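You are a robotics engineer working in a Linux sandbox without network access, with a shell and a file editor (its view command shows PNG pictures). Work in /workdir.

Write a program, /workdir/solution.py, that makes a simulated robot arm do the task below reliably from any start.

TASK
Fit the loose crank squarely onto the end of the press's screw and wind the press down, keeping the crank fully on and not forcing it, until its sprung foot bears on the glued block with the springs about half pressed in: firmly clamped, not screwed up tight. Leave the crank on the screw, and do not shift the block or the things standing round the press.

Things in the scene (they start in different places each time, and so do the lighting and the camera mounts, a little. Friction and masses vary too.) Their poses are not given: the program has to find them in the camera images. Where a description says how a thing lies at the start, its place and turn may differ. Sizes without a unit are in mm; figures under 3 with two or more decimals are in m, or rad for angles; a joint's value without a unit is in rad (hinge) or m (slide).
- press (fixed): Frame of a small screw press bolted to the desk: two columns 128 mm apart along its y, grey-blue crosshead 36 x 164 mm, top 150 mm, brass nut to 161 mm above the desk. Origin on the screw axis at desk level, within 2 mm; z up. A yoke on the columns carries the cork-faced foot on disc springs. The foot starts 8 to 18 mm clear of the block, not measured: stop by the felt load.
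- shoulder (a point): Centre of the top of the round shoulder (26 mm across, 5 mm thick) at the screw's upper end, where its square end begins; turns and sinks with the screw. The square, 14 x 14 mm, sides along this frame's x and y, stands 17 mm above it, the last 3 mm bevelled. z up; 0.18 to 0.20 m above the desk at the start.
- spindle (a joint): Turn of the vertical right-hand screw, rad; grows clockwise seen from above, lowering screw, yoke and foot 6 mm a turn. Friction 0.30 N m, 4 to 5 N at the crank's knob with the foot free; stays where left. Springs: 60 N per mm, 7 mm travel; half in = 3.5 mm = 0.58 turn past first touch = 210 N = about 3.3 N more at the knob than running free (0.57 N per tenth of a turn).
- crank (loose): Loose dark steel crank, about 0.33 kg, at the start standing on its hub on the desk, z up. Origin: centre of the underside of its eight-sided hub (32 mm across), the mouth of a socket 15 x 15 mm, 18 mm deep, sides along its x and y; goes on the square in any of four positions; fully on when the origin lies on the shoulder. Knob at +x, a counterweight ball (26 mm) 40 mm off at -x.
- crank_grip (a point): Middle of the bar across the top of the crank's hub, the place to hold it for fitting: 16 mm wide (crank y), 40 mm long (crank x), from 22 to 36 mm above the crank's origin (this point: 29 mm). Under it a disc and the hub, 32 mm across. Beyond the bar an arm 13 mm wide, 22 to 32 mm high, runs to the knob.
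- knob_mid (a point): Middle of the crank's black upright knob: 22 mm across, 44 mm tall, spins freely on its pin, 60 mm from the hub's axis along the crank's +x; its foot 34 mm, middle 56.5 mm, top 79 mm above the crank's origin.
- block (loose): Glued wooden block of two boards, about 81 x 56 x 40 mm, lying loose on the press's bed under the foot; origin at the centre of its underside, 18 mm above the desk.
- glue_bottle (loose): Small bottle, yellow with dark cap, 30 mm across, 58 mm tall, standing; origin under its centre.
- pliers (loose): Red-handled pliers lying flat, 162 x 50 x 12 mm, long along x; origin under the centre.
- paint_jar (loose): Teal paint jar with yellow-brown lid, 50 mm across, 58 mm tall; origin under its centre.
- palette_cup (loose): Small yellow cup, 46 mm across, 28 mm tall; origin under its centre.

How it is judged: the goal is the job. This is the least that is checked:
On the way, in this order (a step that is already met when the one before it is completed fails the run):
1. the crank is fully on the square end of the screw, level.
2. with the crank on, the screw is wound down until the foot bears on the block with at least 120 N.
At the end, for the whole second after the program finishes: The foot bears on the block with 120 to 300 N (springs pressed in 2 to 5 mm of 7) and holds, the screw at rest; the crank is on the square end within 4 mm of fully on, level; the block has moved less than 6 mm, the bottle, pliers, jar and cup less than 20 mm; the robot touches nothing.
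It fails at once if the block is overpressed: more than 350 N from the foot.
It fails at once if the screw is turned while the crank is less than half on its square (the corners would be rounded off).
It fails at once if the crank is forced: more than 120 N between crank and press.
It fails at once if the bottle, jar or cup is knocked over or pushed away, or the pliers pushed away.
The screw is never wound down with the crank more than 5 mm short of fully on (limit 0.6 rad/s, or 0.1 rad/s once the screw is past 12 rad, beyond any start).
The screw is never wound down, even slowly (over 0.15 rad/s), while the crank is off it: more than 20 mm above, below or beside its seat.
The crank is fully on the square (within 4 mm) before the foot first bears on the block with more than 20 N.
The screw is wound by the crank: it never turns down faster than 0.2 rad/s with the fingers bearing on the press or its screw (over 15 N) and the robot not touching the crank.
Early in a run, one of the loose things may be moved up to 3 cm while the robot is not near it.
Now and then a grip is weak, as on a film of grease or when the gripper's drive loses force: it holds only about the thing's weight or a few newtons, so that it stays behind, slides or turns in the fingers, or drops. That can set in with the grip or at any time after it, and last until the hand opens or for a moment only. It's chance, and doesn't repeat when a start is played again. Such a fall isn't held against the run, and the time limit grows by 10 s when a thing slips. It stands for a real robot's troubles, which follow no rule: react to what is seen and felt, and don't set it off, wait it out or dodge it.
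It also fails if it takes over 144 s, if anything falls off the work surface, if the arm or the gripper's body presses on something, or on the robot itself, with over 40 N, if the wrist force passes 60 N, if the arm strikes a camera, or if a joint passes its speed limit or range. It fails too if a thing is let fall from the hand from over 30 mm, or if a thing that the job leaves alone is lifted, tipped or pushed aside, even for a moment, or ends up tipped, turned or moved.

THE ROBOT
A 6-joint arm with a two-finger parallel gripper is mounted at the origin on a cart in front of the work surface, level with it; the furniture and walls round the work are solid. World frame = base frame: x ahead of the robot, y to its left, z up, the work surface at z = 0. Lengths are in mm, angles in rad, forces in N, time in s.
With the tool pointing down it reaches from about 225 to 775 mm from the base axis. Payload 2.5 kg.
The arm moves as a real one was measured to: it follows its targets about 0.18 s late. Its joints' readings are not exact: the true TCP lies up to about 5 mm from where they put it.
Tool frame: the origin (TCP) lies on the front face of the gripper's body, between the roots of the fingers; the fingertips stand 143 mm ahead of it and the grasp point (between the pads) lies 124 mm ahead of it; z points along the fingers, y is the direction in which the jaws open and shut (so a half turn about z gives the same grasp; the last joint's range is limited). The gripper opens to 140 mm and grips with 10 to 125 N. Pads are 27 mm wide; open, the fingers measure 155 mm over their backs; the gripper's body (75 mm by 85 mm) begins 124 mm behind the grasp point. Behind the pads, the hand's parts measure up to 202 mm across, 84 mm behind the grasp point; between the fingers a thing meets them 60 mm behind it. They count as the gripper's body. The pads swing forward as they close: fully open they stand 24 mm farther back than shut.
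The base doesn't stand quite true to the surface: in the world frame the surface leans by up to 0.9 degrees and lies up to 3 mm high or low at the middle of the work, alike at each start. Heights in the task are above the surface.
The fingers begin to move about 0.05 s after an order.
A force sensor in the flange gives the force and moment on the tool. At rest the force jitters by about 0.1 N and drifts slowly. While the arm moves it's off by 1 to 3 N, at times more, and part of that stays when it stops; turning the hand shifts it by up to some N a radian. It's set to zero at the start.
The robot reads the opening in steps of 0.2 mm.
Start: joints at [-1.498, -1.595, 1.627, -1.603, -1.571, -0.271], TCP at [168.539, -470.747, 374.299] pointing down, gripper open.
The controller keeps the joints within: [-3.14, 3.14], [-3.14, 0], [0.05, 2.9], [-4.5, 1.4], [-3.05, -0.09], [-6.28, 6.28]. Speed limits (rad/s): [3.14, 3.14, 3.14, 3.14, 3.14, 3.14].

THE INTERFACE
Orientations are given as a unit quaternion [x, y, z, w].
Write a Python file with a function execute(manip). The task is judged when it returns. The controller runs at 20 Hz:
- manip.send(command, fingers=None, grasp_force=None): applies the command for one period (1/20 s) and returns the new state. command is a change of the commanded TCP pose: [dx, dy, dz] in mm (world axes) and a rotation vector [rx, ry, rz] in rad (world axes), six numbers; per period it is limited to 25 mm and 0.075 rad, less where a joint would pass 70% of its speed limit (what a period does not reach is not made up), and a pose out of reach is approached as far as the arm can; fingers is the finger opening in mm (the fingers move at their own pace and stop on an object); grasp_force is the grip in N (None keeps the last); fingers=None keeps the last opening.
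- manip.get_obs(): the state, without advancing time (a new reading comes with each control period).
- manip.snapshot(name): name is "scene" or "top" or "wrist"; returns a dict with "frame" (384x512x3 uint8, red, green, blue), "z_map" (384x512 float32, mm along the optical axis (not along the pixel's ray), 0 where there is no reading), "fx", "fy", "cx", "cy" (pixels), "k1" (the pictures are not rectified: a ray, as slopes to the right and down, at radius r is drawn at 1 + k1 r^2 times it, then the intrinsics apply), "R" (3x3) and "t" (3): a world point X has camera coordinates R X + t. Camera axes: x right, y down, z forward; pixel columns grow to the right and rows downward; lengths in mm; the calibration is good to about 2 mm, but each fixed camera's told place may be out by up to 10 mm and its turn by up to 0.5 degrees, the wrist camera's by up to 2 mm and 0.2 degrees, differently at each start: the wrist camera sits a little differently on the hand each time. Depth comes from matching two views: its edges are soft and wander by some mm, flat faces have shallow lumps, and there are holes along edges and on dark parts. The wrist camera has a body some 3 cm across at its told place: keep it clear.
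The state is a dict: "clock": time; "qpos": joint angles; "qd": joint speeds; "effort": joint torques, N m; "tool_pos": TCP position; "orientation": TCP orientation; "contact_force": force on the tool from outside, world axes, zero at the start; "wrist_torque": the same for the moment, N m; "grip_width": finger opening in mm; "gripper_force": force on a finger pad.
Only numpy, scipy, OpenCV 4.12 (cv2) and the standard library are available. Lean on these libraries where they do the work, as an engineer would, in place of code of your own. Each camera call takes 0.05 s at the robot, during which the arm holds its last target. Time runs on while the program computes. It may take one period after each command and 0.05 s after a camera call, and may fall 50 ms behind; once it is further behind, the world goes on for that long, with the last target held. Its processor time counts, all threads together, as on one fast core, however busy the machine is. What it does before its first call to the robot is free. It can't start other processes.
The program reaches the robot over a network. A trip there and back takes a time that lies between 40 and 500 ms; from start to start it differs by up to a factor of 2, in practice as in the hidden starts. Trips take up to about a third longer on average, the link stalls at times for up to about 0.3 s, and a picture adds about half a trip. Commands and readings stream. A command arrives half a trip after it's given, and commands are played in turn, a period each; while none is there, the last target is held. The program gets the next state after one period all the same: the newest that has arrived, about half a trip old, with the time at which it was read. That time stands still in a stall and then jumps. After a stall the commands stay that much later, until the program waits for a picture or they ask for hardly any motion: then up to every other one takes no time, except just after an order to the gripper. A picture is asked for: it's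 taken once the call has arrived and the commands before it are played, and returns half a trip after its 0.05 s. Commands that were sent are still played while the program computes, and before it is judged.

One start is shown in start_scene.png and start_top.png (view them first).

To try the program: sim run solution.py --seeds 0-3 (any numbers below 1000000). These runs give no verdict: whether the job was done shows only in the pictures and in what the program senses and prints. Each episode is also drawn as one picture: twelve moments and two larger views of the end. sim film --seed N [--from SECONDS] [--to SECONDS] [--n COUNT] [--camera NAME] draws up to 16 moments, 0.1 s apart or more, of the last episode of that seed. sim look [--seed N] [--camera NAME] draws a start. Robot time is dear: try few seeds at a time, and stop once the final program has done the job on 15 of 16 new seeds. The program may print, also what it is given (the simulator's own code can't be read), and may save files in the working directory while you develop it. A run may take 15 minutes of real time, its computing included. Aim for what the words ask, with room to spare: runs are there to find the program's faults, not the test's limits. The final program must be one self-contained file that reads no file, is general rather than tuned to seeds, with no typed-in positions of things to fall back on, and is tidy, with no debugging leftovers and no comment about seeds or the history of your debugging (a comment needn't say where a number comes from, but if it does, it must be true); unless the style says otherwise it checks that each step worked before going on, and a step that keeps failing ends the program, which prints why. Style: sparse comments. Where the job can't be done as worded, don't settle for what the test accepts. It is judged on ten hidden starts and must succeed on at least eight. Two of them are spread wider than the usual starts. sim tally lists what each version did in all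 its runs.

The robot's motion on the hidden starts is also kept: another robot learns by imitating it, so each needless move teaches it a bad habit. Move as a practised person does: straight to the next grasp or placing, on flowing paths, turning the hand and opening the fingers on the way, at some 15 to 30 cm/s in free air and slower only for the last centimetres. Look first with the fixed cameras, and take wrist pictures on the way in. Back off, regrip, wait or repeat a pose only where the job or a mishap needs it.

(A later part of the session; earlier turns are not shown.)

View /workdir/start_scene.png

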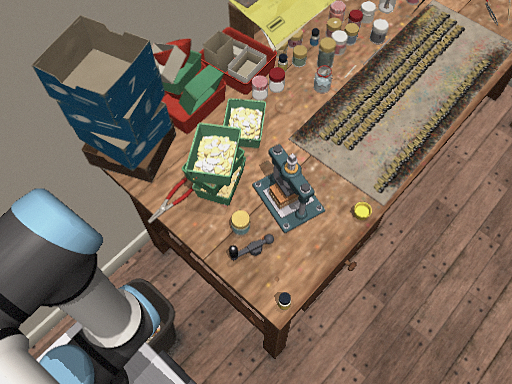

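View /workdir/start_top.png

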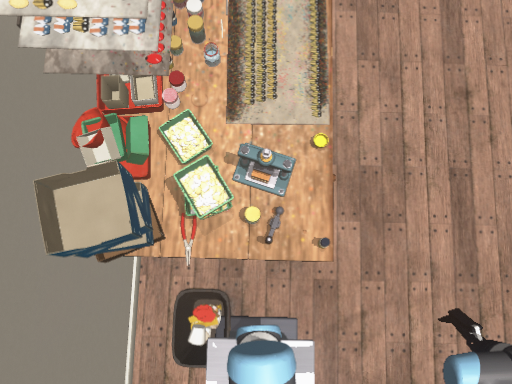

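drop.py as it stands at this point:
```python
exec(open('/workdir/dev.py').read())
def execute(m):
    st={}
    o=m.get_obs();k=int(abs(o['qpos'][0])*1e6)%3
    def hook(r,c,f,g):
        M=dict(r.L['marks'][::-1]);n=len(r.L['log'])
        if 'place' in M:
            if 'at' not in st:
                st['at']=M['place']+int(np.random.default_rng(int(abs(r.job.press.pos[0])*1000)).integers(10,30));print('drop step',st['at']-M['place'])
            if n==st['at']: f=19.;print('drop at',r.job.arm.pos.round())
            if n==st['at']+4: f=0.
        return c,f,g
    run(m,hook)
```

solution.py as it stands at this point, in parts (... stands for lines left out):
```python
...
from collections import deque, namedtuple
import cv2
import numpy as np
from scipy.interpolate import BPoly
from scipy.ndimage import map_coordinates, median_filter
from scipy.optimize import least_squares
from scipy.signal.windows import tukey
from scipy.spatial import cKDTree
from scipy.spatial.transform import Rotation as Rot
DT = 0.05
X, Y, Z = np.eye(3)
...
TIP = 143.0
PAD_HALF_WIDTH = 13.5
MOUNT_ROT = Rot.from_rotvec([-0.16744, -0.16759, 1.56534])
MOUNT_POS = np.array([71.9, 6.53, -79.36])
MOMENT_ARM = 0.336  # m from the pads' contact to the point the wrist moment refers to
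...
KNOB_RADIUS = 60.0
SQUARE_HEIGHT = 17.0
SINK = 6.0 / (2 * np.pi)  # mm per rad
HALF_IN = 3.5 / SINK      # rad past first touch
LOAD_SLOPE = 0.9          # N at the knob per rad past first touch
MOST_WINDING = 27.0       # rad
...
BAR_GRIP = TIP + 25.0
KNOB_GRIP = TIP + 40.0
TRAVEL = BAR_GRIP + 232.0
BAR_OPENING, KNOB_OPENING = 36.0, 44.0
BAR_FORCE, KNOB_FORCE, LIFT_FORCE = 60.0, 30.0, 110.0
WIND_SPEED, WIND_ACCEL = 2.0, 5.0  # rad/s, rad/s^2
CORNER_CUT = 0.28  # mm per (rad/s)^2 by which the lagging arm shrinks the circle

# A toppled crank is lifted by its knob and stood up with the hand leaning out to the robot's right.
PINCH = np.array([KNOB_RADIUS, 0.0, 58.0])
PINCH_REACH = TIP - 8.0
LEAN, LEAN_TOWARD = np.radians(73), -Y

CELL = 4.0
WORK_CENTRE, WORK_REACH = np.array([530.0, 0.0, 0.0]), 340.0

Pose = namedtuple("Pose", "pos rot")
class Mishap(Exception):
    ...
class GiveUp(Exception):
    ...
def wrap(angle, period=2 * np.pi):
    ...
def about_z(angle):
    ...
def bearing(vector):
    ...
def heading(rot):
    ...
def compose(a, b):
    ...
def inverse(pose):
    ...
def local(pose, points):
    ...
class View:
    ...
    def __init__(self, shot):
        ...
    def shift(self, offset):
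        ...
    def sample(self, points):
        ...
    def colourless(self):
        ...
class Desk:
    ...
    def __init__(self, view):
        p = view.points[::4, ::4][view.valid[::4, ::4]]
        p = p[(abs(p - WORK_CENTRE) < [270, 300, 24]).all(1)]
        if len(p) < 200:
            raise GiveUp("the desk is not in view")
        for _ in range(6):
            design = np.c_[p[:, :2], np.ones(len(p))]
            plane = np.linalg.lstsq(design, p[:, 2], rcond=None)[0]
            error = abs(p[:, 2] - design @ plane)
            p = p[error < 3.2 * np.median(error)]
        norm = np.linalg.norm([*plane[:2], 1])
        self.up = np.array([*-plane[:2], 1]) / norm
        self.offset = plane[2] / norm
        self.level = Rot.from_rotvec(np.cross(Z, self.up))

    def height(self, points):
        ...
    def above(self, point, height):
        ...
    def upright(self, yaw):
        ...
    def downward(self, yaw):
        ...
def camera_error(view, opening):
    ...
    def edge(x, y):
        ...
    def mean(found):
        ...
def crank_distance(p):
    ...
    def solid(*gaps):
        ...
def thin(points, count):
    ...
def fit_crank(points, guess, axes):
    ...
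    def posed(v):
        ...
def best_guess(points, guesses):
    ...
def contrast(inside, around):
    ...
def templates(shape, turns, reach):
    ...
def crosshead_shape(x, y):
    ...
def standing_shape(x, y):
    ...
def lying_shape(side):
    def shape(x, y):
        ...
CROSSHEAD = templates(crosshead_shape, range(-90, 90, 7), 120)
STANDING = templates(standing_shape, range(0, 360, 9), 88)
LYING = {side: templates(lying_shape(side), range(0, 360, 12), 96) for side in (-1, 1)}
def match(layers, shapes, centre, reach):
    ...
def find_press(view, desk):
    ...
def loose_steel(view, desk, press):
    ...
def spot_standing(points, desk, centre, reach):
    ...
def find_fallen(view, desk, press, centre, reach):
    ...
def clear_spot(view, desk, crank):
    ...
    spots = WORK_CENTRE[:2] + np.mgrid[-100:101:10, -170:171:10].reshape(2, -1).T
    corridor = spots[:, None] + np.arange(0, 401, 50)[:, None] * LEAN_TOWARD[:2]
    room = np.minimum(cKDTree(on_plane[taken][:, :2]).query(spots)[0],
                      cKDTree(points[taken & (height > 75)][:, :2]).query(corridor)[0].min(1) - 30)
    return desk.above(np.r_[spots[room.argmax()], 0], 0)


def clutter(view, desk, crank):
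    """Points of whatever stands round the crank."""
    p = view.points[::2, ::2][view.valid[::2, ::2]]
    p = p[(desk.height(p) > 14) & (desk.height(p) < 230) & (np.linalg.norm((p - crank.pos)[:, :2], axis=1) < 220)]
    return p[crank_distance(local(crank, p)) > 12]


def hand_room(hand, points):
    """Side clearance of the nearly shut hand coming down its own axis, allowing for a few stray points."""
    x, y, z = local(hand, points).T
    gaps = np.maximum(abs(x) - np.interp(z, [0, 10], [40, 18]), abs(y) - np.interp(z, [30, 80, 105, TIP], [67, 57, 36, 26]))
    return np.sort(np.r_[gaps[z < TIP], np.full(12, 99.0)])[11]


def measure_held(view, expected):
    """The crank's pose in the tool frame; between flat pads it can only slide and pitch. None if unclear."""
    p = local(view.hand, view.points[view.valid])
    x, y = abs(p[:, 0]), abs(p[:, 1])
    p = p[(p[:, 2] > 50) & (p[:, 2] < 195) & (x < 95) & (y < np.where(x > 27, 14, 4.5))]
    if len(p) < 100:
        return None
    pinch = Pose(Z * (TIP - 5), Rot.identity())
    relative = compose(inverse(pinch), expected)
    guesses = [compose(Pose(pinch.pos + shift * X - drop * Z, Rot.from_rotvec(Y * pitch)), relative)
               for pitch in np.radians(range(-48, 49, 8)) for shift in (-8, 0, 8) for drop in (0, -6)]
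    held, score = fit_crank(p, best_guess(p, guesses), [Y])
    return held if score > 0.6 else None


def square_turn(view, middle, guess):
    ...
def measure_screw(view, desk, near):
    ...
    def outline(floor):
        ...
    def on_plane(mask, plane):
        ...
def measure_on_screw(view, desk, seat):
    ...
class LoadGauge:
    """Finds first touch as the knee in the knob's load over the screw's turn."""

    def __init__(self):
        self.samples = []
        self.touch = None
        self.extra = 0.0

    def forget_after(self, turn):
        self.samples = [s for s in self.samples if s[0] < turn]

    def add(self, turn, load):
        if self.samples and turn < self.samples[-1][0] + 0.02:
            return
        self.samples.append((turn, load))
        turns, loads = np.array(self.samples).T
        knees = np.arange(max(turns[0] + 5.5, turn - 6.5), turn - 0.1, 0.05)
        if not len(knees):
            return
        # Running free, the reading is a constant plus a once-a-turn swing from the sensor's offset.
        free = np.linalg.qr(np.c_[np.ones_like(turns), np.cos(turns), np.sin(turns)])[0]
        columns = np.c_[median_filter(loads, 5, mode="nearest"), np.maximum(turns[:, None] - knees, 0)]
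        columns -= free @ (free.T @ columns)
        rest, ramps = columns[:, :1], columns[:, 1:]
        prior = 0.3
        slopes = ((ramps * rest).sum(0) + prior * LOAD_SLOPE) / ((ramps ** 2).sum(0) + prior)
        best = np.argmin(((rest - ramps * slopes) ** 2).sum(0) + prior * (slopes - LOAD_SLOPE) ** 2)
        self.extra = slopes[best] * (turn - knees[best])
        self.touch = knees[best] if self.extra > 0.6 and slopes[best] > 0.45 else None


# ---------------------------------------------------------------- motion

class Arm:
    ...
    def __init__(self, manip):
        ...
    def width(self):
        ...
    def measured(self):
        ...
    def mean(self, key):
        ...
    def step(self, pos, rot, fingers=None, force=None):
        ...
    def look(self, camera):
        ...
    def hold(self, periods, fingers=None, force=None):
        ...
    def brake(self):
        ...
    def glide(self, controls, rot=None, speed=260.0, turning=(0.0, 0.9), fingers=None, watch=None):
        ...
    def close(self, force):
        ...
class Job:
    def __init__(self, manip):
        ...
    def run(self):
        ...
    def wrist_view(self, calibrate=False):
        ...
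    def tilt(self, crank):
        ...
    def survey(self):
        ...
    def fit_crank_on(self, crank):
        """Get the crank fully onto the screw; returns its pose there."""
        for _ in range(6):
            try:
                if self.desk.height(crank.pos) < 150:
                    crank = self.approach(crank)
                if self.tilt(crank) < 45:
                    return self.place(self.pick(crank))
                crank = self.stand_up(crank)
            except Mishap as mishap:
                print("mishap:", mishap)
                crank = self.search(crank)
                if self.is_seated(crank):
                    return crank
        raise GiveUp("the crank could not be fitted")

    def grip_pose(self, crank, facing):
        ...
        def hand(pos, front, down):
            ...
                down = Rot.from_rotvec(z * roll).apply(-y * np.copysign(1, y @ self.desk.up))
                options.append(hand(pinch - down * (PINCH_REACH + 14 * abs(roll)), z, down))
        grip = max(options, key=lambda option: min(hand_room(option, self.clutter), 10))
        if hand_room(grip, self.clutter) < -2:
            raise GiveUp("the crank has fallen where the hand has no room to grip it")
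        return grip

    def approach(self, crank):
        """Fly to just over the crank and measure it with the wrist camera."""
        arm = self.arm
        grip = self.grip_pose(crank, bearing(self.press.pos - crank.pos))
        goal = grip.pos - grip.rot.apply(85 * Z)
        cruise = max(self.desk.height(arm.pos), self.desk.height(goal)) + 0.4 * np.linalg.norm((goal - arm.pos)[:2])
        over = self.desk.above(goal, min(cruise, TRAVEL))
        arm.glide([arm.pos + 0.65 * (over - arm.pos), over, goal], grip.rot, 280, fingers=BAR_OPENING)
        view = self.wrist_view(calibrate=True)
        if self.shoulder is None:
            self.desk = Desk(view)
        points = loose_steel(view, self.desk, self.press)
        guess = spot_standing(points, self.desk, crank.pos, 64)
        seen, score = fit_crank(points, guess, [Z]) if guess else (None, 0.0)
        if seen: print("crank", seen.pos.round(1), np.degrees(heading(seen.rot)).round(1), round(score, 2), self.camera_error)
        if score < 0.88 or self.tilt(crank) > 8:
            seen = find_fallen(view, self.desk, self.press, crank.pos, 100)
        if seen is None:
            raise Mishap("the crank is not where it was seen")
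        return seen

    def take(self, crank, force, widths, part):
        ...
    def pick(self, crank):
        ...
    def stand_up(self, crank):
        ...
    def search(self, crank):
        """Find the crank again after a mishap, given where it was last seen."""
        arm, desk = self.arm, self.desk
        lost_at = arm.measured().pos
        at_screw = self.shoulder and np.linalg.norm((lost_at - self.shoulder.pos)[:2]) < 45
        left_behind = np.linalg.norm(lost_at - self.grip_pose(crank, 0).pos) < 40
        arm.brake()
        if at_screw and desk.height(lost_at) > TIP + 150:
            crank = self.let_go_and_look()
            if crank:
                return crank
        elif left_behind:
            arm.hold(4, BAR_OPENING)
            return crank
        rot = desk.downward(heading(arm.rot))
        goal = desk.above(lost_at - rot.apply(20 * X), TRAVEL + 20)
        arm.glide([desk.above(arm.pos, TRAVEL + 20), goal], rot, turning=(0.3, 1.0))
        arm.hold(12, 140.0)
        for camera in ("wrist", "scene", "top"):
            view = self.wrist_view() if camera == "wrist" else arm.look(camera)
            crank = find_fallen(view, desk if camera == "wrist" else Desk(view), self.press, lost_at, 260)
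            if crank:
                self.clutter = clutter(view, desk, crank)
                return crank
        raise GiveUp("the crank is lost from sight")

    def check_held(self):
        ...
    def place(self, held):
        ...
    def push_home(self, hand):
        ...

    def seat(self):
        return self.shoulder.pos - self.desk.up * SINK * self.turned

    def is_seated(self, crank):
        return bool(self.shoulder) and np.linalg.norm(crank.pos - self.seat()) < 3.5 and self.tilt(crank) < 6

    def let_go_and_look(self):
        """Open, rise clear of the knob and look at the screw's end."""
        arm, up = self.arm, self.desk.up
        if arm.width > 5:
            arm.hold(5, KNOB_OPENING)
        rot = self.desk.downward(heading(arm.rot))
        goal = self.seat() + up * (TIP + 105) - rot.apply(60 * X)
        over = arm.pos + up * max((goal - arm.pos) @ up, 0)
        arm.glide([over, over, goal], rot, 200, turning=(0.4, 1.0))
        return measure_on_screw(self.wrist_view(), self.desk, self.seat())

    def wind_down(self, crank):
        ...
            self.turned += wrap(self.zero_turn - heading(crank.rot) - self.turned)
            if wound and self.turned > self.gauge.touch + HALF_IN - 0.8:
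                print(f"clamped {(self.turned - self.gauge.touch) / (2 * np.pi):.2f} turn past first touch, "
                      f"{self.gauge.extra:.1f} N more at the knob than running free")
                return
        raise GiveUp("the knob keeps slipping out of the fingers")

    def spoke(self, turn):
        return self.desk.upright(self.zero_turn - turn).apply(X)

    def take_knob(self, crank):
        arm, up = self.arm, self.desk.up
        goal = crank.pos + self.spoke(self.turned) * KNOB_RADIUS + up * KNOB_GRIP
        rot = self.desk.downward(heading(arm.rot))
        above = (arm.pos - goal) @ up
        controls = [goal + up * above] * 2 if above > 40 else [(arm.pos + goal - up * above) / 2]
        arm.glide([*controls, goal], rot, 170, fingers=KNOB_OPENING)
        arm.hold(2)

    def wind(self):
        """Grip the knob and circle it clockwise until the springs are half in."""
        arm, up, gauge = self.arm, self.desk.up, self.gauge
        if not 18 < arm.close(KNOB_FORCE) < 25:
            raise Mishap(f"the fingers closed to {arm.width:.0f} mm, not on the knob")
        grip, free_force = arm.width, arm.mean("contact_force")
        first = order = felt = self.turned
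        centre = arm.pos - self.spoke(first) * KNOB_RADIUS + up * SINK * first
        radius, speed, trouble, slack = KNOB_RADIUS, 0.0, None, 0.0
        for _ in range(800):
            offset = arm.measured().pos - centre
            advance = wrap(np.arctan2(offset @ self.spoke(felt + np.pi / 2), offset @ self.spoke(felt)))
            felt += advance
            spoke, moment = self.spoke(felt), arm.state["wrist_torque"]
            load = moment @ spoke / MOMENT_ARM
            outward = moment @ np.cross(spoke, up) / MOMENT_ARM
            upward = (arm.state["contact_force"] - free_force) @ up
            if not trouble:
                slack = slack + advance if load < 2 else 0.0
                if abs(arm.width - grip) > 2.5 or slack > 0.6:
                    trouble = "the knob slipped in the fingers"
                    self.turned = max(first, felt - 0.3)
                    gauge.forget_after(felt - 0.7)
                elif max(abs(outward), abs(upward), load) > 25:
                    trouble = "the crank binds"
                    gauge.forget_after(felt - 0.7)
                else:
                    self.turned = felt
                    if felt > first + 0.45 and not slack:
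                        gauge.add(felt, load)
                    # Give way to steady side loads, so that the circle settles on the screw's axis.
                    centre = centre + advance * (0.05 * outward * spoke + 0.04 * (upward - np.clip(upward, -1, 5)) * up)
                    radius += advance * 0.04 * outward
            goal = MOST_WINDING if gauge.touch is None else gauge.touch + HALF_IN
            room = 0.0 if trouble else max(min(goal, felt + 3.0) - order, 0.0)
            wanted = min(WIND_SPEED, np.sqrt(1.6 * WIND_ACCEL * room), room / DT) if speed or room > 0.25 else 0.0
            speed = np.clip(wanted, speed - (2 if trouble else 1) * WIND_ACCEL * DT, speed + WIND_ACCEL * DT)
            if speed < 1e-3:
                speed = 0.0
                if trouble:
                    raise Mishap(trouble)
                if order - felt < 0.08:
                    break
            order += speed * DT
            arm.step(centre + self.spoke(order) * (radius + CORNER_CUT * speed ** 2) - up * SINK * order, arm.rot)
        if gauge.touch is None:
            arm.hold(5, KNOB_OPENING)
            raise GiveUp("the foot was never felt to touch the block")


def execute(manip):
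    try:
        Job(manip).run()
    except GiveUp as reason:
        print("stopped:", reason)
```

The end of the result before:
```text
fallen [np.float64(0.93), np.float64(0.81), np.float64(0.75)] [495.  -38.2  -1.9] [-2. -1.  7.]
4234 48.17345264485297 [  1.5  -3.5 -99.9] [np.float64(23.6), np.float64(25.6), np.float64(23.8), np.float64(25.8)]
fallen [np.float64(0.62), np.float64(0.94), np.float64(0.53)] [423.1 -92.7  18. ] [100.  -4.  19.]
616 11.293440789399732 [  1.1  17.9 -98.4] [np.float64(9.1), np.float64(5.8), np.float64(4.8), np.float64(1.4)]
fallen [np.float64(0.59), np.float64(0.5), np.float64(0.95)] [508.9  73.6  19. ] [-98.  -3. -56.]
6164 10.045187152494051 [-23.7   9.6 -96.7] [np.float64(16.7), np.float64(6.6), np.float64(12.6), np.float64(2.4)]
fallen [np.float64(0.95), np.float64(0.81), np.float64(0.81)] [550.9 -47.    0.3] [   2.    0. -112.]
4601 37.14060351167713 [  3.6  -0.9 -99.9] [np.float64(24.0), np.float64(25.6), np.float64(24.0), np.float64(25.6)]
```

```bash
cd /workdir; sed -i 's/PINCH_REACH = TIP - 8.0/PINCH_REACH = TIP - 7.0/' solution.py
cat > slipA.py <<'E'
exec(open('/workdir/dev.py').read())
def execute(m):
    def hook(r,c,f,g):
        n=len(r.L['log']);pl=[k for a,k in r.L['marks'] if a=='place'];w=[k for a,k in r.L['marks'] if a=='wind'];ph=[k for a,k in r.L['marks'] if a=='push_home']
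        if pl and n==pl[0]: f=19.
        if pl and n==pl[0]+12: f=0.
        if w and n==w[0]+45: f=27.
        if w and n==w[0]+62: f=0.
        if len(w)==2 and r.job.gauge.touch and not hasattr(r,'k'): r.k=n;f=27.
        if hasattr(r,'k') and n==r.k+14: f=0.
        return c,f,g
    run(m,hook)
E
cat > slipB.py <<'E'
exec(open('/workdir/dev.py').read())
def execute(m):
    def hook(r,c,f,g):
        n=len(r.L['log']);w=[k for a,k in r.L['marks'] if a=='wind'];ph=[k for a,k in r.L['marks'] if a=='push_home']
        if ph and n==ph[0]+27: f=19.
        if ph and n==ph[0]+31: f=0.
        if w and n==w[0]+68: f=23.5
        if w and n==w[0]+70: f=0.
        return c,f,g
    run(m,hook)
E
sim run drop.py --seeds 5; sim run slipA.py --seeds 27; sim run slipB.py --seeds 25,26
```

```text
seed 5: ran (54.03 s, 0.92 s of it while the program computed)
  peaks (forces smoothed over 0.04 s; joint_speed as a share of its limit): {'wrist_N': 14.32, 'joint_speed': 0.44}
  printed:
    crank [448.9 109.1  -0.5] -38.6 0.97 [3.5  2.05 0.  ]
    drop step 21
    drop at [475.  70. 355.]
    mishap: the crank slipped out of the fingers
    fallen [np.float64(0.57), np.float64(0.53), np.float64(0.95)] [499.1  79.9  19.3] [-99.  -3. -58.]
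    fallen [np.float64(0.63), np.float64(0.92)] [498.1  78.6  18.8] [-99.  -2. -58.]
    crank [452.3 -40.6  -1.2] -74.3 0.94 [3.45 1.85 0.  ]
    held [  0.   0. 168.] [  0.81  -0.4  169.04] [-0.   -0.17  0.  ] screw [ 620.5 -112.5  191. ] -15.6 [  4.5   3.4 200.1]
    seat 0.27 [ 0.   -0.18  0.  ]
    seen [-1.1 -0.6  0.7] -0.18013892223750716
    clamped 0.58 turn past first touch, 3.2 N more at the knob than running free
    saved 10 [('approach', 0.7), ('pick', 4.5), ('place', 6.4), ('search', 8.3), ('approach', 11.1), ('stand_up', 13.6), ('approach', 25.7), ('pick', 29.9), ('place', 31.8), ('push_home', 34.3), ('wind_down', 38.8), ('take_knob', 39.0), ('wind', 39.9), ('let_go_and_look', 50.3)]
seed 5 drawn, picture: /workdir/pics/film_16_5.png
1 run
seed 27: ran (44.03 s, 0.71 s of it while the program computed)
  peaks (forces smoothed over 0.04 s; joint_speed as a share of its limit): {'wrist_N': 11.7, 'joint_speed': 0.31}
  printed:
    crank [ 582.8 -169.8   -2.3] 98.3 0.96 [2.2 2.9 0. ]
    mishap: the crank slipped out of the fingers
    fallen [np.float64(0.91), np.float64(0.79), np.float64(0.8)] [ 584.4 -170.1   -2.1] [-4. -0. 98.]
    crank [ 583.8 -169.6   -2.3] 97.5 0.97 [2.15 2.75 0.  ]
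    held [ -0.   0. 168.] [ 2.0000e-02 -4.3000e-01  1.6862e+02] [-0.   -0.12 -0.  ] screw [622.9 -16.1 186.9] 29.6 [ -5.1   3.9 190.7]
    seat 0.64 [0.37 0.04 0.  ]
    mishap: the knob slipped in the fingers
    seen [ 0.9 -0.5 -0.9] 1.5374691294118046
    mishap: the knob slipped in the fingers
    seen [ 0.5  0.4 -0.5] 1.2662573478191774
    seen [0.4 0.2 0.7] -0.10155990936139503
    clamped 0.56 turn past first touch, 1.7 N more at the knob than running free
    saved 11 [('approach', 0.6), ('pick', 4.5), ('place', 6.5), ('search', 7.7), ('approach', 10.3), ('pick', 12.3), ('place', 14.3), ('push_home', 16.7), ('wind_down', 21.2), ('take_knob', 21.4), ('wind', 22.3), ('let_go_and_look', 25.3), ('take_knob', 27.3), ('wind', 28.4), ('let_go_and_look', 34.3), ('take_knob', 36.7), ('wind', 38.4), ('let_go_and_look', 40.2)]
seed 27 drawn, picture: /workdir/pics/film_17_27.png
1 run
seed 25: ran (35.51 s, 0.49 s of it while the program computed)
  peaks (forces smoothed over 0.04 s; joint_speed as a share of its limit): {'wrist_N': 14.03, 'joint_speed': 0.25}
  printed:
    crank [ 463.5 -155.9   -2.4] 38.7 0.97 [ 1.   -0.05  0.  ]
    held [  0.   0. 168.] [ -0.3   -0.44 168.48] [0.   0.01 0.  ] screw [653.7 -70.4 193.6] 13.8 [  9.7   1.5 203.4]
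    mishap: the crank slipped out of the fingers
    mishap: the knob slipped in the fingers
    seen [ 0.2 -0.6  0.3] 0.033270703127123546
    seen [ 1.5 -1.2  0.7] -0.2013148471461932
    clamped 0.56 turn past first touch, 3.2 N more at the knob than running free
    saved 13 [('approach', 0.7), ('pick', 3.8), ('place', 5.8), ('push_home', 8.2), ('search', 10.5), ('let_go_and_look', 10.7), ('wind_down', 12.5), ('take_knob', 12.7), ('wind', 14.3), ('let_go_and_look', 18.5), ('take_knob', 20.9), ('wind', 22.3), ('let_go_and_look', 31.9)]
seed 26: ran (33.12 s, 0.52 s of it while the program computed)
  peaks (forces smoothed over 0.04 s; joint_speed as a share of its limit): {'wrist_N': 15.0, 'joint_speed': 0.26}
  printed:
    crank [540.8 -63.8  -2.2] 30.0 0.96 [-1.77635684e-14  8.00000000e-01  0.00000000e+00]
    held [  0.  -0. 168.] [ -0.18  -0.4  168.24] [0.   0.06 0.  ] screw [691.6 -57.2 188.5] 12.5 [ 15.6  -5.3 191.9]
    mishap: the crank slipped out of the fingers
    mishap: the knob slipped in the fingers
    seen [ 0.  -0.4  0.3] 0.0016560820412241384
    seen [-0.9 -0.   0.7] -0.07875984118433443
    clamped 0.57 turn past first touch, 2.9 N more at the knob than running free
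    saved 12 [('approach', 0.7), ('pick', 4.1), ('place', 6.2), ('push_home', 8.5), ('search', 10.7), ('let_go_and_look', 10.9), ('wind_down', 12.8), ('take_knob', 13.0), ('wind', 14.6), ('let_go_and_look', 18.8), ('take_knob', 21.2), ('wind', 22.7), ('let_go_and_look', 29.6)]
seed 25 drawn, picture: /workdir/pics/film_19_25.png
seed 26 drawn, picture: /workdir/pics/film_19_26.png
2 run
```

```bash
cd /workdir; cat > t5.py <<'E'
from solution import *
import solution,pickle,glob
np.set_printoptions(precision=1,suppress=True,linewidth=200)
ims=[];f=solution.square_turn
def sq(v,m,g):
    r=f(v,m,g);print('  depth-colour',np.degrees(g-r).round(1),end='');return r
solution.square_turn=sq
for i in range(len(glob.glob('data/d*.pkl'))):
    L=pickle.load(open(f'data/d{i}.pkl','rb'));V=View(L['pics'][0][1]);D=Desk(V);pr=find_press(V,D);D=Desk(View(L['pics'][1][1]))
    ks=[k for n,k in L['marks'] if n=='push_home']
    gf=np.array([o['gripper_force'] for _,o in L['log']]);w=np.array([o['grip_width'] for _,o in L['log']])
    print('\n',i,D.up*1000,'lowgrip',((gf>.5)&(gf<22)).sum(),end='')
    for k in ks:
        V=View([p for p in L['pics'] if p[3]<=k][-1][1]);s=measure_screw(V,D,pr.pos)
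        y,x=np.mgrid[-15:15:.1,-15:15:.1];im=V.sample(s.pos+np.dstack([x,y,0*x+15])@s.rot.as_matrix().T);im=cv2.cvtColor(im.astype(np.uint8),cv2.COLOR_GRAY2BGR)
        for a in(80,220):
            for b in((0,50),(250,300)):cv2.line(im,(a,b[0]),(a,b[1]),(0,0,255));cv2.line(im,(b[0],a),(b[1],a),(0,0,255))
        ims.append(im)
while len(ims)%5:ims.append(ims[0]*0)
cv2.imwrite('pics/a.png',np.vstack([np.hstack(ims[i:i+5]) for i in range(0,len(ims),5)]))
E
python3 t5.py
```

View /workdir/pics/a.png

```text

 0 [ -5.6  -8.5 999.9] lowgrip 0  depth-colour -0.2
 1 [  -1.8   -2.2 1000. ] lowgrip 2  depth-colour 3.2
 2 [  -2.7   -5.2 1000. ] lowgrip 0  depth-colour 3.2
 3 [  -3.    -7.9 1000. ] lowgrip 5  depth-colour -3.6
 4 [  -1.4   -4.  1000. ] lowgrip 1
 5 [  -1.7   -5.4 1000. ] lowgrip 0
 6 [  -2.5   -8.4 1000. ] lowgrip 0
 7 [  -6.6   -3.  1000. ] lowgrip 0
 8 [  -6.6   -3.  1000. ] lowgrip 3  depth-colour -2.0
 9 [  -1.7   -5.4 1000. ] lowgrip 1  depth-colour -1.0
 10 [  -2.9   -8.4 1000. ] lowgrip 0  depth-colour -1.8
 11 [  -7.1   -3.7 1000. ] lowgrip 33  depth-colour 1.4
 12 [  -1.6   -5.  1000. ] lowgrip 2  depth-colour -2.6
 13 [  -2.6   -4.8 1000. ] lowgrip 4  depth-colour 1.0
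```

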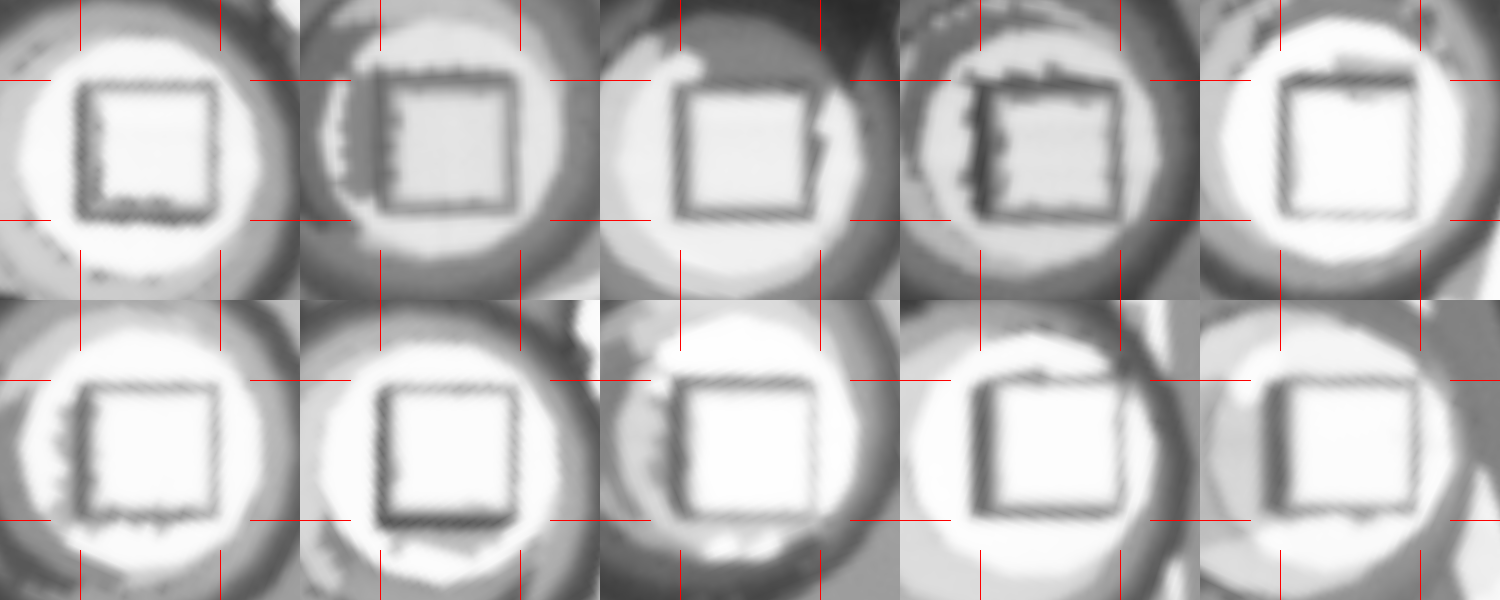

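```bash
cd /workdir; python3 - <<'E'
import re
s=open('solution.py').read()
def rep(a,b,n=1):
    global s
    assert s.count(a)==n,(a,s.count(a))
    s=s.replace(a,b)
def between(a,b,new):
    global s
    i=s.index(a);j=s.index(b,i);s=s[:i]+new+s[j:]
s=re.sub(r'\n *(if seen: )?print\("(crank|held|seat|seen|fallen)",.*','',s)
between("def clutter(","def measure_held(",'''def hand_gaps(hand, points):
    """Side clearance of points from the nearly shut hand coming down its own axis."""
    x, y, z = local(hand, points).T
    half_depth, half_width = np.interp(z, [0, 10], [40, 18]), np.interp(z, [30, 80, 105, TIP], [67, 57, 36, 26])
    return np.where(z < TIP, np.maximum(abs(x) - half_depth, abs(y) - half_width), np.inf)


def hand_room(hand, points):
    """The least clearance, overlooking a dozen stray points."""
    return np.sort(np.r_[hand_gaps(hand, points), np.full(13, np.inf)])[12]


def clutter(view, desk, crank):
    """Points of whatever stands round the crank."""
    p = view.points[::2, ::2][view.valid[::2, ::2]]
    p = p[(desk.height(p) > 14) & (desk.height(p) < 230) & (np.linalg.norm((p - crank.pos)[:, :2], axis=1) < 220)]
    return p[crank_distance(local(crank, p)) > 12]


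''')
between("def hand_gaps(","def clutter(",'''def hand_room(hand, points):
    """Side clearance of the nearly shut hand coming down its own axis, overlooking a dozen stray points."""
    x, y, z = local(hand, points).T
    half_depth, half_width = np.interp(z, [0, 10], [40, 18]), np.interp(z, [30, 80, 105, TIP], [67, 57, 36, 26])
    gaps = np.maximum(abs(x) - half_depth, abs(y) - half_width)[z < TIP]
    return np.sort(np.r_[gaps, np.full(13, np.inf)])[12]


''')
between("    def forget_after(","        # Running free",'''    def add(self, turn, load):
        if not self.samples or turn > self.samples[-1][0] + 0.02:
            self.samples.append((turn, load))
            self.fit()

    def forget_after(self, turn):
        self.samples = [s for s in self.samples if s[0] < turn]
        self.fit()

    def fit(self):
        self.touch, self.extra = None, 0.0
        if len(self.samples) < 30:
            return
        turns, loads = np.array(self.samples).T
        knees = np.arange(max(turns[0] + 5.5, turns[-1] - 6.5), turns[-1] - 0.1, 0.05)
        if not len(knees):
            return
''')
rep('''        self.extra = slopes[best] * (turn - knees[best])
        self.touch = knees[best] if self.extra > 0.6 and slopes[best] > 0.45 else None
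''','''        self.extra = slopes[best] * (turns[-1] - knees[best])
        if self.extra > 0.6 and slopes[best] > 0.45:
            self.touch = knees[best]
''')
rep('''        for _ in range(6):
            try:
                if self.desk.height(crank.pos) < 150:
                    crank = self.approach(crank)
''','''        for attempt in range(6):
            try:
                if self.desk.height(crank.pos) < 150:
                    facing = heading(self.arm.rot) if attempt else bearing(self.press.pos - crank.pos)
                    crank = self.approach(crank, facing)
''')
rep("def approach(self, crank):","def approach(self, crank, facing):")
rep("grip = self.grip_pose(crank, bearing(self.press.pos - crank.pos))","grip = self.grip_pose(crank, facing)")
rep("self.grip_pose(crank, 0).pos) < 40","self.grip_pose(crank, 0).pos) < 60")
between("    def let_go_and_look(","    def spoke(",'''    def let_go_and_look(self, ahead=60):
        """Open, rise clear of the knob, drawing back until the screw is in view; returns the crank's pose."""
        arm, up = self.arm, self.desk.up
        if arm.width > 5:
            arm.hold(5, KNOB_OPENING)
        rot = self.desk.downward(heading(arm.rot))
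        front = rot.apply(X)
        over = arm.pos + up * max((self.seat() - arm.pos) @ up + TIP + 105, 0)
        goal = over - front * max(ahead - (self.seat() - over) @ front, 0)
        arm.glide([over, over, goal], rot, 200, turning=(0.4, 1.0))
        return measure_on_screw(self.wrist_view(), self.desk, self.seat())

    def wind_down(self, crank):
        arm, gauge = self.arm, self.gauge
        self.zero_turn = heading(crank.rot)
        arm.hold(4, KNOB_OPENING)
        for _ in range(5):
            try:
                self.take_knob(crank)
                self.wind()
                crank = self.let_go_and_look(ahead=30)
            except Mishap as mishap:
                print("mishap:", mishap)
                crank = self.let_go_and_look()
            if crank is None or not self.is_seated(crank):
                crank = self.let_go_and_look(ahead=85)
            if crank is None or not self.is_seated(crank):
                raise GiveUp("the crank is no longer fully on the screw")
            self.turned += wrap(self.zero_turn - heading(crank.rot) - self.turned)
            if gauge.touch and gauge.extra > 1.5 and self.turned > gauge.touch + HALF_IN - 0.7:
                print(f"clamped {(self.turned - gauge.touch) / (2 * np.pi):.2f} turn past first touch, "
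                      f"{gauge.extra:.1f} N more at the knob than running free")
                return
        raise GiveUp("the winding keeps being interrupted")

''')
between("    def take_knob(","def execute(",'''    def take_knob(self, crank):
        arm, up = self.arm, self.desk.up
        goal = crank.pos + self.spoke(self.turned) * KNOB_RADIUS + up * KNOB_GRIP
        above = (arm.pos - goal) @ up
        controls = [goal + up * above] * 2 if above > 40 else [(arm.pos + goal - up * above) / 2]
        arm.glide([*controls, goal], self.desk.downward(heading(arm.rot)), 170, fingers=KNOB_OPENING)
        arm.hold(2)
        if not 18 < arm.close(KNOB_FORCE) < 25:
            raise Mishap(f"the fingers closed to {arm.width:.0f} mm, not on the knob")

    def wind(self):
        """Circle the gripped knob clockwise until the springs are half in."""
        arm, up, gauge = self.arm, self.desk.up, self.gauge
        grip, free_force = arm.width, arm.mean("contact_force")
        first = order = felt = self.turned
        centre = arm.pos - self.spoke(first) * KNOB_RADIUS + up * SINK * first
        radius, trouble = KNOB_RADIUS, None
        speed = slack = rise = 0.0
        for _ in range(600):
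            offset = arm.measured().pos - centre
            advance = np.arctan2(offset @ self.spoke(felt + np.pi / 2), offset @ self.spoke(felt))
            felt += advance
            # The wrist moment shows the side forces on the knob far more steadily than the force reading.
            spoke, moment = self.spoke(felt), arm.state["wrist_torque"]
            load, outward = moment @ spoke / MOMENT_ARM, moment @ np.cross(spoke, up) / MOMENT_ARM
            upward = (arm.state["contact_force"] - free_force) @ up
            slack = slack + advance if load < 2 else 0.0
            if abs(arm.width - grip) > 2.5 or slack > 0.6:
                trouble = trouble or "the knob slipped in the fingers"
            elif max(abs(outward), abs(upward), load) > 25:
                trouble = trouble or "the crank binds"
            if not trouble:
                self.turned = felt
                if felt > first + 0.4 and load > 2 and abs(outward) < 11:
                    gauge.add(felt, load)
                # Give way to steady side loads, so that the circle settles on the screw's axis.
                centre = centre + advance * 0.05 * outward * spoke
                radius += advance * 0.04 * outward
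                rise = np.clip(rise + advance * 0.04 * (upward - np.clip(upward, -1, 5)), -1.5, 1.5)
            goal = max(gauge.touch + HALF_IN, first + 0.8) if gauge.touch else MOST_WINDING
            room = 0.0 if trouble else max(min(goal, felt + 3.0) - order, 0.0)
            wanted = min(WIND_SPEED, np.sqrt(1.6 * WIND_ACCEL * room), room / DT) if speed or room > 0.25 else 0.0
            speed = np.clip(wanted, speed - (2 if trouble else 1) * WIND_ACCEL * DT, speed + WIND_ACCEL * DT)
            if speed < 1e-3:
                speed = 0.0
                if trouble:
                    gauge.forget_after(max(self.turned - 0.7, first))
                    raise Mishap(trouble)
                if order - felt < 0.08:
                    break
            order += speed * DT
            reach = radius + CORNER_CUT * speed ** 2
            arm.step(centre + self.spoke(order) * reach + up * (rise - SINK * order), arm.rot)
        if not gauge.touch:
            self.let_go_and_look()
            raise GiveUp("the foot was never felt to touch the block")


''')
open('solution.py','w').write(s)
E
cat > block.py <<'E'
exec(open('/workdir/dev.py').read())
def execute(m):
    f=NS['measure_screw'];n=[0]
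    def g(*a):
        s=f(*a);n[0]+=1
        return s._replace(pos=s.pos+[3.,2.5,0]) if n[0]==1 else s
    NS['measure_screw']=g
    def hook(r,c,f,g):
        n=len(r.L['log']);w=[k for a,k in r.L['marks'] if a=='wind']
        if w and n==w[0]+30: f=40.
        if w and n==w[0]+40: f=0.
        if len(w)==2 and r.job.gauge.touch and not hasattr(r,'k'): r.k=n;f=40.
        if hasattr(r,'k') and n==r.k+10: f=0.
        return c,f,g
    run(m,hook)
E
sim run block.py --seeds 30; cat solution.py | sed -n '1,60p;385,700p'
```

```text
seed 30: ran (45.71 s, 0.33 s of it while the program computed)
  peaks (forces smoothed over 0.04 s; joint_speed as a share of its limit): {'wrist_N': 20.43, 'joint_speed': 0.2}
  printed:
    mishap: the socket butted against the square
    mishap: the knob slipped in the fingers
    mishap: the knob slipped in the fingers
    clamped 0.57 turn past first touch, 3.5 N more at the knob than running free
    saved 14 [('approach', 0.7), ('pick', 4.1), ('place', 6.1), ('push_home', 8.7), ('push_home', 13.8), ('wind_down', 18.4), ('take_knob', 18.5), ('wind', 20.3), ('let_go_and_look', 22.6), ('take_knob', 24.5), ('wind', 26.5), ('let_go_and_look', 34.5), ('take_knob', 37.1), ('wind', 39.6), ('let_go_and_look', 41.9)]
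seed 30 drawn, picture: /workdir/pics/film_20_30.png
1 run
"""Fit the loose crank onto the press's screw and wind until the springs are half pressed in."""
from collections import deque, namedtuple

import cv2
import numpy as np
from scipy.interpolate import BPoly
from scipy.ndimage import map_coordinates, median_filter
from scipy.optimize import least_squares
from scipy.signal.windows import tukey
from scipy.spatial import cKDTree
from scipy.spatial.transform import Rotation as Rot

DT = 0.05
X, Y, Z = np.eye(3)

# Hand and wrist camera, in the tool frame.
TIP = 143.0
PAD_HALF_WIDTH = 13.5
MOUNT_ROT = Rot.from_rotvec([-0.16744, -0.16759, 1.56534])
MOUNT_POS = np.array([71.9, 6.53, -79.36])
MOMENT_ARM = 0.336  # m from the pads' contact to the point the wrist moment refers to

# Crank and screw.
KNOB_RADIUS = 60.0
SQUARE_HEIGHT = 17.0
SINK = 6.0 / (2 * np.pi)  # mm per rad
HALF_IN = 3.5 / SINK      # rad past first touch
LOAD_SLOPE = 0.9          # N at the knob per rad past first touch
MOST_WINDING = 27.0       # rad

# TCP heights: above the crank's origin for the grips, above the desk for travel.
BAR_GRIP = TIP + 25.0
KNOB_GRIP = TIP + 40.0
TRAVEL = BAR_GRIP + 232.0
BAR_OPENING, KNOB_OPENING = 36.0, 44.0
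BAR_FORCE, KNOB_FORCE, LIFT_FORCE = 60.0, 30.0, 110.0
WIND_SPEED, WIND_ACCEL = 2.0, 5.0  # rad/s, rad/s^2
CORNER_CUT = 0.28  # mm per (rad/s)^2 by which the lagging arm shrinks the circle

# A toppled crank is lifted by its knob and stood up with the hand leaning out to the robot's right.
PINCH = np.array([KNOB_RADIUS, 0.0, 58.0])
PINCH_REACH = TIP - 7.0
LEAN, LEAN_TOWARD = np.radians(73), -Y

CELL = 4.0
WORK_CENTRE, WORK_REACH = np.array([530.0, 0.0, 0.0]), 340.0

Pose = namedtuple("Pose", "pos rot")


class Mishap(Exception):
    """A step did not work and may be tried again."""


class GiveUp(Exception):
    """The job cannot go on."""


def wrap(angle, period=2 * np.pi):
    return (angle + period / 2) % period - period / 2
        rays = view.rays[mask]
        return view.eye + rays * ((plane - desk.height(view.eye)) / (rays @ desk.up))[:, None]

    heights = height[outline(172) & zone]
    if len(heights) < 200:
        return None
    top = np.median(heights[heights > np.percentile(heights, 88) - 4])
    square = on_plane(outline(top - SQUARE_HEIGHT / 2), top - 3)
    disc = on_plane(outline(top - SQUARE_HEIGHT - 9), top - SQUARE_HEIGHT - 2)
    side, diameter = np.sqrt(6 * square[:, :2].var(0).sum()), np.sqrt(8 * disc[:, :2].var(0).sum())
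    apart = np.linalg.norm((square.mean(0) - disc.mean(0))[:2])
    if not (abs(side - 14) < 2.5 and abs(diameter - 26) < 3.5 and apart < 2.5):
        return None
    middle = desk.above((square.mean(0) + disc.mean(0)) / 2, top - 2)
    spokes = (square - square.mean(0))[:, :2] @ [1, 1j]
    turn = square_turn(view, middle, np.angle(-(spokes ** 4).sum()) / 4)
    return Pose(desk.above(middle, top - SQUARE_HEIGHT), desk.upright(turn))


def measure_on_screw(view, desk, seat):
    """The crank's pose if it sits on or over the screw's end, else None."""
    p = view.points[view.valid]
    p = p[(abs(p - seat - 55 * Z) < [85, 85, 50]).all(1)]
    p = p[local(view.hand, p)[:, 2] > TIP + 8]
    if len(p) < 100:
        return None
    guesses = [Pose(seat + lift * desk.up, desk.upright(turn))
               for turn in np.radians(range(0, 360, 8)) for lift in (0, 8, 16)]
    crank, score = fit_crank(p, best_guess(p, guesses), [X, Y, Z])
    return crank if score > 0.55 else None


class LoadGauge:
    """Finds first touch as the knee in the knob's load over the screw's turn."""

    def __init__(self):
        self.samples = []
        self.touch = None
        self.extra = 0.0

    def add(self, turn, load):
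        if not self.samples or turn > self.samples[-1][0] + 0.02:
            self.samples.append((turn, load))
            self.fit()

    def forget_after(self, turn):
        self.samples = [s for s in self.samples if s[0] < turn]
        self.fit()

    def fit(self):
        self.touch, self.extra = None, 0.0
        if len(self.samples) < 30:
            return
        turns, loads = np.array(self.samples).T
        knees = np.arange(max(turns[0] + 5.5, turns[-1] - 6.5), turns[-1] - 0.1, 0.05)
        if not len(knees):
            return
        # Running free, the reading is a constant plus a once-a-turn swing from the sensor's offset.
        free = np.linalg.qr(np.c_[np.ones_like(turns), np.cos(turns), np.sin(turns)])[0]
        columns = np.c_[median_filter(loads, 5, mode="nearest"), np.maximum(turns[:, None] - knees, 0)]
        columns -= free @ (free.T @ columns)
        rest, ramps = columns[:, :1], columns[:, 1:]
        prior = 0.3
        slopes = ((ramps * rest).sum(0) + prior * LOAD_SLOPE) / ((ramps ** 2).sum(0) + prior)
        best = np.argmin(((rest - ramps * slopes) ** 2).sum(0) + prior * (slopes - LOAD_SLOPE) ** 2)
        self.extra = slopes[best] * (turns[-1] - knees[best])
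        if self.extra > 0.6 and slopes[best] > 0.45:
            self.touch = knees[best]


# ---------------------------------------------------------------- motion

class Arm:
    """Streams poses to the robot and keeps the newest readings."""

    def __init__(self, manip):
        self.manip = manip
        self.state = manip.get_obs()
        self.pos, self.rot = self.measured()
        self.recent = deque([self.state], maxlen=6)
        self.velocity = np.zeros(3)

    @property
    def width(self):
        return self.state["grip_width"]

    def measured(self):
        return Pose(np.array(self.state["tool_pos"], float), Rot.from_quat(self.state["orientation"]))

    def mean(self, key):
        return np.mean([state[key] for state in self.recent], axis=0)

    def step(self, pos, rot, fingers=None, force=None):
        self.state = self.manip.send(np.r_[pos - self.pos, (rot * self.rot.inv()).as_rotvec()], fingers, force)
        self.recent.append(self.state)
        self.velocity = pos - self.pos
        self.pos, self.rot = pos, rot

    def look(self, camera):
        view = View(self.manip.snapshot(camera))
        self.state = self.manip.get_obs()
        return view

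    def hold(self, periods, fingers=None, force=None):
        for _ in range(periods):
            self.step(self.pos, self.rot, fingers, force)

    def brake(self):
        for _ in range(4):
            self.step(self.pos + 0.55 * self.velocity, self.rot)

    def glide(self, controls, rot=None, speed=260.0, turning=(0.0, 0.9), fingers=None, watch=None):
        """Follow a Bezier curve to the last control point, turning during the given share of the time."""
        curve = BPoly(np.array([self.pos, *controls])[:, None], [0, 1])(np.linspace(0, 1, 100))
        length = np.r_[0, np.cumsum(np.linalg.norm(np.diff(curve, axis=0), axis=1))]
        start = self.rot
        turn = np.zeros(3) if rot is None else (rot * start.inv()).as_rotvec()
        if abs(self.state["qpos"][5] - turn[2]) > 5.4 and abs(turn[2]) > 1:
            turn = turn * (1 - 2 * np.pi / np.linalg.norm(turn))  # the long way round spares the last joint
        ramp = min(0.55, 0.25 + length[-1] / 300)
        duration = max(length[-1] / speed + ramp, np.linalg.norm(turn) / 1.05 / np.ptp(turning))
        count = int(duration / DT) + 1
        travel = np.cumsum(tukey(count + 2, min(1, 2 * ramp / duration))[1:-1])
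        swing = np.cumsum(tukey(100, 0.5))
        swing = np.interp(np.arange(1, count + 1) / count, np.linspace(*turning, 100), swing / swing[-1])
        for s, share in zip(travel / travel[-1] * length[-1], swing):
            pos = np.array([np.interp(s, length, axis) for axis in curve.T])
            self.step(pos, Rot.from_rotvec(turn * share) * start, fingers)
            fingers = None
            if watch:
                watch()

    def close(self, force):
        """Close the fingers and wait until they are felt to stop; returns the opening."""
        before = self.width
        self.hold(1, 0.0, force)
        for _ in range(40):
            self.hold(1)
            past = [s for s in self.recent if s["clock"] < self.state["clock"] - 0.06]
            if past and self.width < before - 2 and abs(past[-1]["grip_width"] - self.width) < 0.5:
                break
        return self.width


# ---------------------------------------------------------------- the job

class Job:
    def __init__(self, manip):
        self.arm = Arm(manip)
        self.camera_error = np.zeros(3)
        self.desk = self.press = self.shoulder = self.first_sight = None
        self.clutter = np.empty((0, 3))
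        self.gauge = LoadGauge()
        self.zero_turn = self.turned = 0.0

    def run(self):
        self.wind_down(self.fit_crank_on(self.survey()))

    def wrist_view(self, calibrate=False):
        view = self.arm.look("wrist")
        if calibrate:
            self.camera_error = camera_error(view, self.arm.width)
        view.shift(-view.hand.rot.apply(self.camera_error))
        return view

    def tilt(self, crank):
        return np.degrees(np.arccos(np.clip(crank.rot.apply(Z) @ self.desk.up, -1, 1)))

    def survey(self):
        """Rough places of the press and the crank from the fixed cameras."""
        for camera in ("top", "scene"):
            view = self.arm.look(camera)
            self.desk = Desk(view)
            self.press = self.press or find_press(view, self.desk)
            if self.press:
                crank = spot_standing(loose_steel(view, self.desk, self.press), self.desk, WORK_CENTRE, WORK_REACH)
                if crank:
                    self.first_sight = view, self.desk, crank
                    return crank
        raise GiveUp("the fixed cameras do not show the " + ("crank" if self.press else "press"))

    def fit_crank_on(self, crank):
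        """Get the crank fully onto the screw; returns its pose there."""
        for attempt in range(6):
            try:
                if self.desk.height(crank.pos) < 150:
                    facing = heading(self.arm.rot) if attempt else bearing(self.press.pos - crank.pos)
                    crank = self.approach(crank, facing)
                if self.tilt(crank) < 45:
                    return self.place(self.pick(crank))
                crank = self.stand_up(crank)
            except Mishap as mishap:
                print("mishap:", mishap)
                crank = self.search(crank)
                if self.is_seated(crank):
                    return crank
        raise GiveUp("the crank could not be fitted")

    def grip_pose(self, crank, facing):
        """The hand on the bar, its camera toward the given bearing, or on a toppled crank's knob."""
        x, y, z = crank.rot.as_matrix().T

        def hand(pos, front, down):
            return Pose(pos, Rot.from_matrix(np.c_[front, np.cross(down, front), down]))

        if self.tilt(crank) < 45:
            options = [hand(crank.pos + z * BAR_GRIP, x * np.copysign(1, np.cos(bearing(x) - facing)), -z)]
        else:
            options, pinch = [], crank.pos + crank.rot.apply(PINCH)
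            for roll in np.radians([0, 5, -5, 10, -10, 15, -15]):
                down = Rot.from_rotvec(z * roll).apply(-y * np.copysign(1, y @ self.desk.up))
                options.append(hand(pinch - down * (PINCH_REACH + 14 * abs(roll)), z, down))
        grip = max(options, key=lambda option: min(hand_room(option, self.clutter), 10))
        if hand_room(grip, self.clutter) < -2:
            raise GiveUp("the crank has fallen where the hand has no room to grip it")
        return grip

    def approach(self, crank, facing):
        """Fly to just over the crank and measure it with the wrist camera."""
        arm = self.arm
        grip = self.grip_pose(crank, facing)
        goal = grip.pos - grip.rot.apply(85 * Z)
        cruise = max(self.desk.height(arm.pos), self.desk.height(goal)) + 0.4 * np.linalg.norm((goal - arm.pos)[:2])
        over = self.desk.above(goal, min(cruise, TRAVEL))
        arm.glide([arm.pos + 0.65 * (over - arm.pos), over, goal], grip.rot, 280, fingers=BAR_OPENING)
        view = self.wrist_view(calibrate=True)
        if self.shoulder is None:
            self.desk = Desk(view)
        points = loose_steel(view, self.desk, self.press)
        guess = spot_standing(points, self.desk, crank.pos, 64)
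        seen, score = fit_crank(points, guess, [Z]) if guess else (None, 0.0)
        if score < 0.88 or self.tilt(crank) > 8:
            seen = find_fallen(view, self.desk, self.press, crank.pos, 100)
        if seen is None:
            raise Mishap("the crank is not where it was seen")
        return seen

    def take(self, crank, force, widths, part):
        arm = self.arm
        grip = self.grip_pose(crank, heading(arm.rot))
        back = -grip.rot.apply(Z)
        arm.glide([grip.pos + back * 70, grip.pos + back * 55, grip.pos], grip.rot, 170, (0.0, 0.6), BAR_OPENING)
        arm.hold(4)
        if not widths[0] < arm.close(force) < widths[1]:
            raise Mishap(f"the fingers closed to {arm.width:.0f} mm, not on the {part}")
        return grip

    def pick(self, crank):
        """Grip the bar; returns the crank's pose in the tool frame."""
        return compose(inverse(self.take(crank, BAR_FORCE, (9, 19), "bar")), crank)

    def stand_up(self, crank):
        """Lift a toppled crank by its knob, swing the knob upright and set it down; returns its rough pose."""
        arm, desk, up = self.arm, self.desk, self.desk.up
        spot = desk.above(clear_spot(*self.first_sight), 0)
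        self.take(crank, LIFT_FORCE, (12, 25), "knob")
        plumb = desk.downward(bearing(-LEAN_TOWARD))
        high = desk.above(spot, PINCH_REACH + 320)
        lifted = arm.pos - arm.rot.apply(310 * Z)
        arm.glide([lifted, lifted, high], plumb, 150, (0.5, 1.0), watch=self.check_held)
        leaning = plumb * Rot.from_rotvec(Y * LEAN)
        rest = np.pi / 2 - LEAN
        pinch = spot + LEAN_TOWARD * 40 + up * (PINCH[2] * np.cos(rest) + (KNOB_RADIUS + 16) * np.sin(rest) + 1)
        goal = pinch - leaning.apply(Z * PINCH_REACH)
        arm.glide([goal + up * 300, goal + up * 170, goal], leaning, 140, (0.0, 0.65), watch=self.check_held)
        arm.hold(8)
        arm.hold(10, 60.0)
        arm.glide([goal + up * 120, desk.above(spot, BAR_GRIP + 130)], plumb, 200, (0.25, 1.0))
        return Pose(spot, desk.upright(bearing(LEAN_TOWARD)))

    def search(self, crank):
        """Find the crank again after a mishap, given where it was last seen."""
        arm, desk = self.arm, self.desk
        lost_at = arm.measured().pos
        at_screw = self.shoulder and np.linalg.norm((lost_at - self.shoulder.pos)[:2]) < 45
        left_behind = np.linalg.norm(lost_at - self.grip_pose(crank, 0).pos) < 60
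        arm.brake()
        if at_screw and desk.height(lost_at) > TIP + 150:
            crank = self.let_go_and_look()
            if crank:
                return crank
        elif left_behind:
            arm.hold(4, BAR_OPENING)
            return crank
        rot = desk.downward(heading(arm.rot))
        goal = desk.above(lost_at - rot.apply(20 * X), TRAVEL + 20)
        arm.glide([desk.above(arm.pos, TRAVEL + 20), goal], rot, turning=(0.3, 1.0))
        arm.hold(12, 140.0)
        for camera in ("wrist", "scene", "top"):
            view = self.wrist_view() if camera == "wrist" else arm.look(camera)
            crank = find_fallen(view, desk if camera == "wrist" else Desk(view), self.press, lost_at, 260)
            if crank:
                self.clutter = clutter(view, desk, crank)
                return crank
        raise GiveUp("the crank is lost from sight")

    def check_held(self):
        if self.arm.width < 5:
            raise Mishap("the crank slipped out of the fingers")

    def place(self, held):
        """Carry the crank to the screw and push it home; returns its pose there."""
        arm, desk = self.arm, self.desk
        knob_in_view = held.rot.apply(X)[0] > 0
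        clear_sight = np.array([96.0, 24.0, 0.0] if knob_in_view else [84.0, 6.0, 0.0])
        yaw = heading(arm.rot)
        aside = wrap(bearing(self.press.pos - arm.pos) - bearing(arm.rot.apply(clear_sight)))
        yaw += aside - np.clip(aside, -0.6, 0.6)
        for attempt in range(4):
            rot = desk.downward(yaw)
            screw = (self.shoulder or self.press).pos
            goal = desk.above(screw - rot.apply(clear_sight + attempt * 6 * (X + Y)), TRAVEL)
            over = desk.above(arm.pos, TRAVEL)
            arm.glide([arm.pos + 0.75 * (over - arm.pos), over + 0.25 * (goal - over), goal], rot,
                      turning=(0.4, 1.0), watch=self.check_held)
            arm.hold(2)
```

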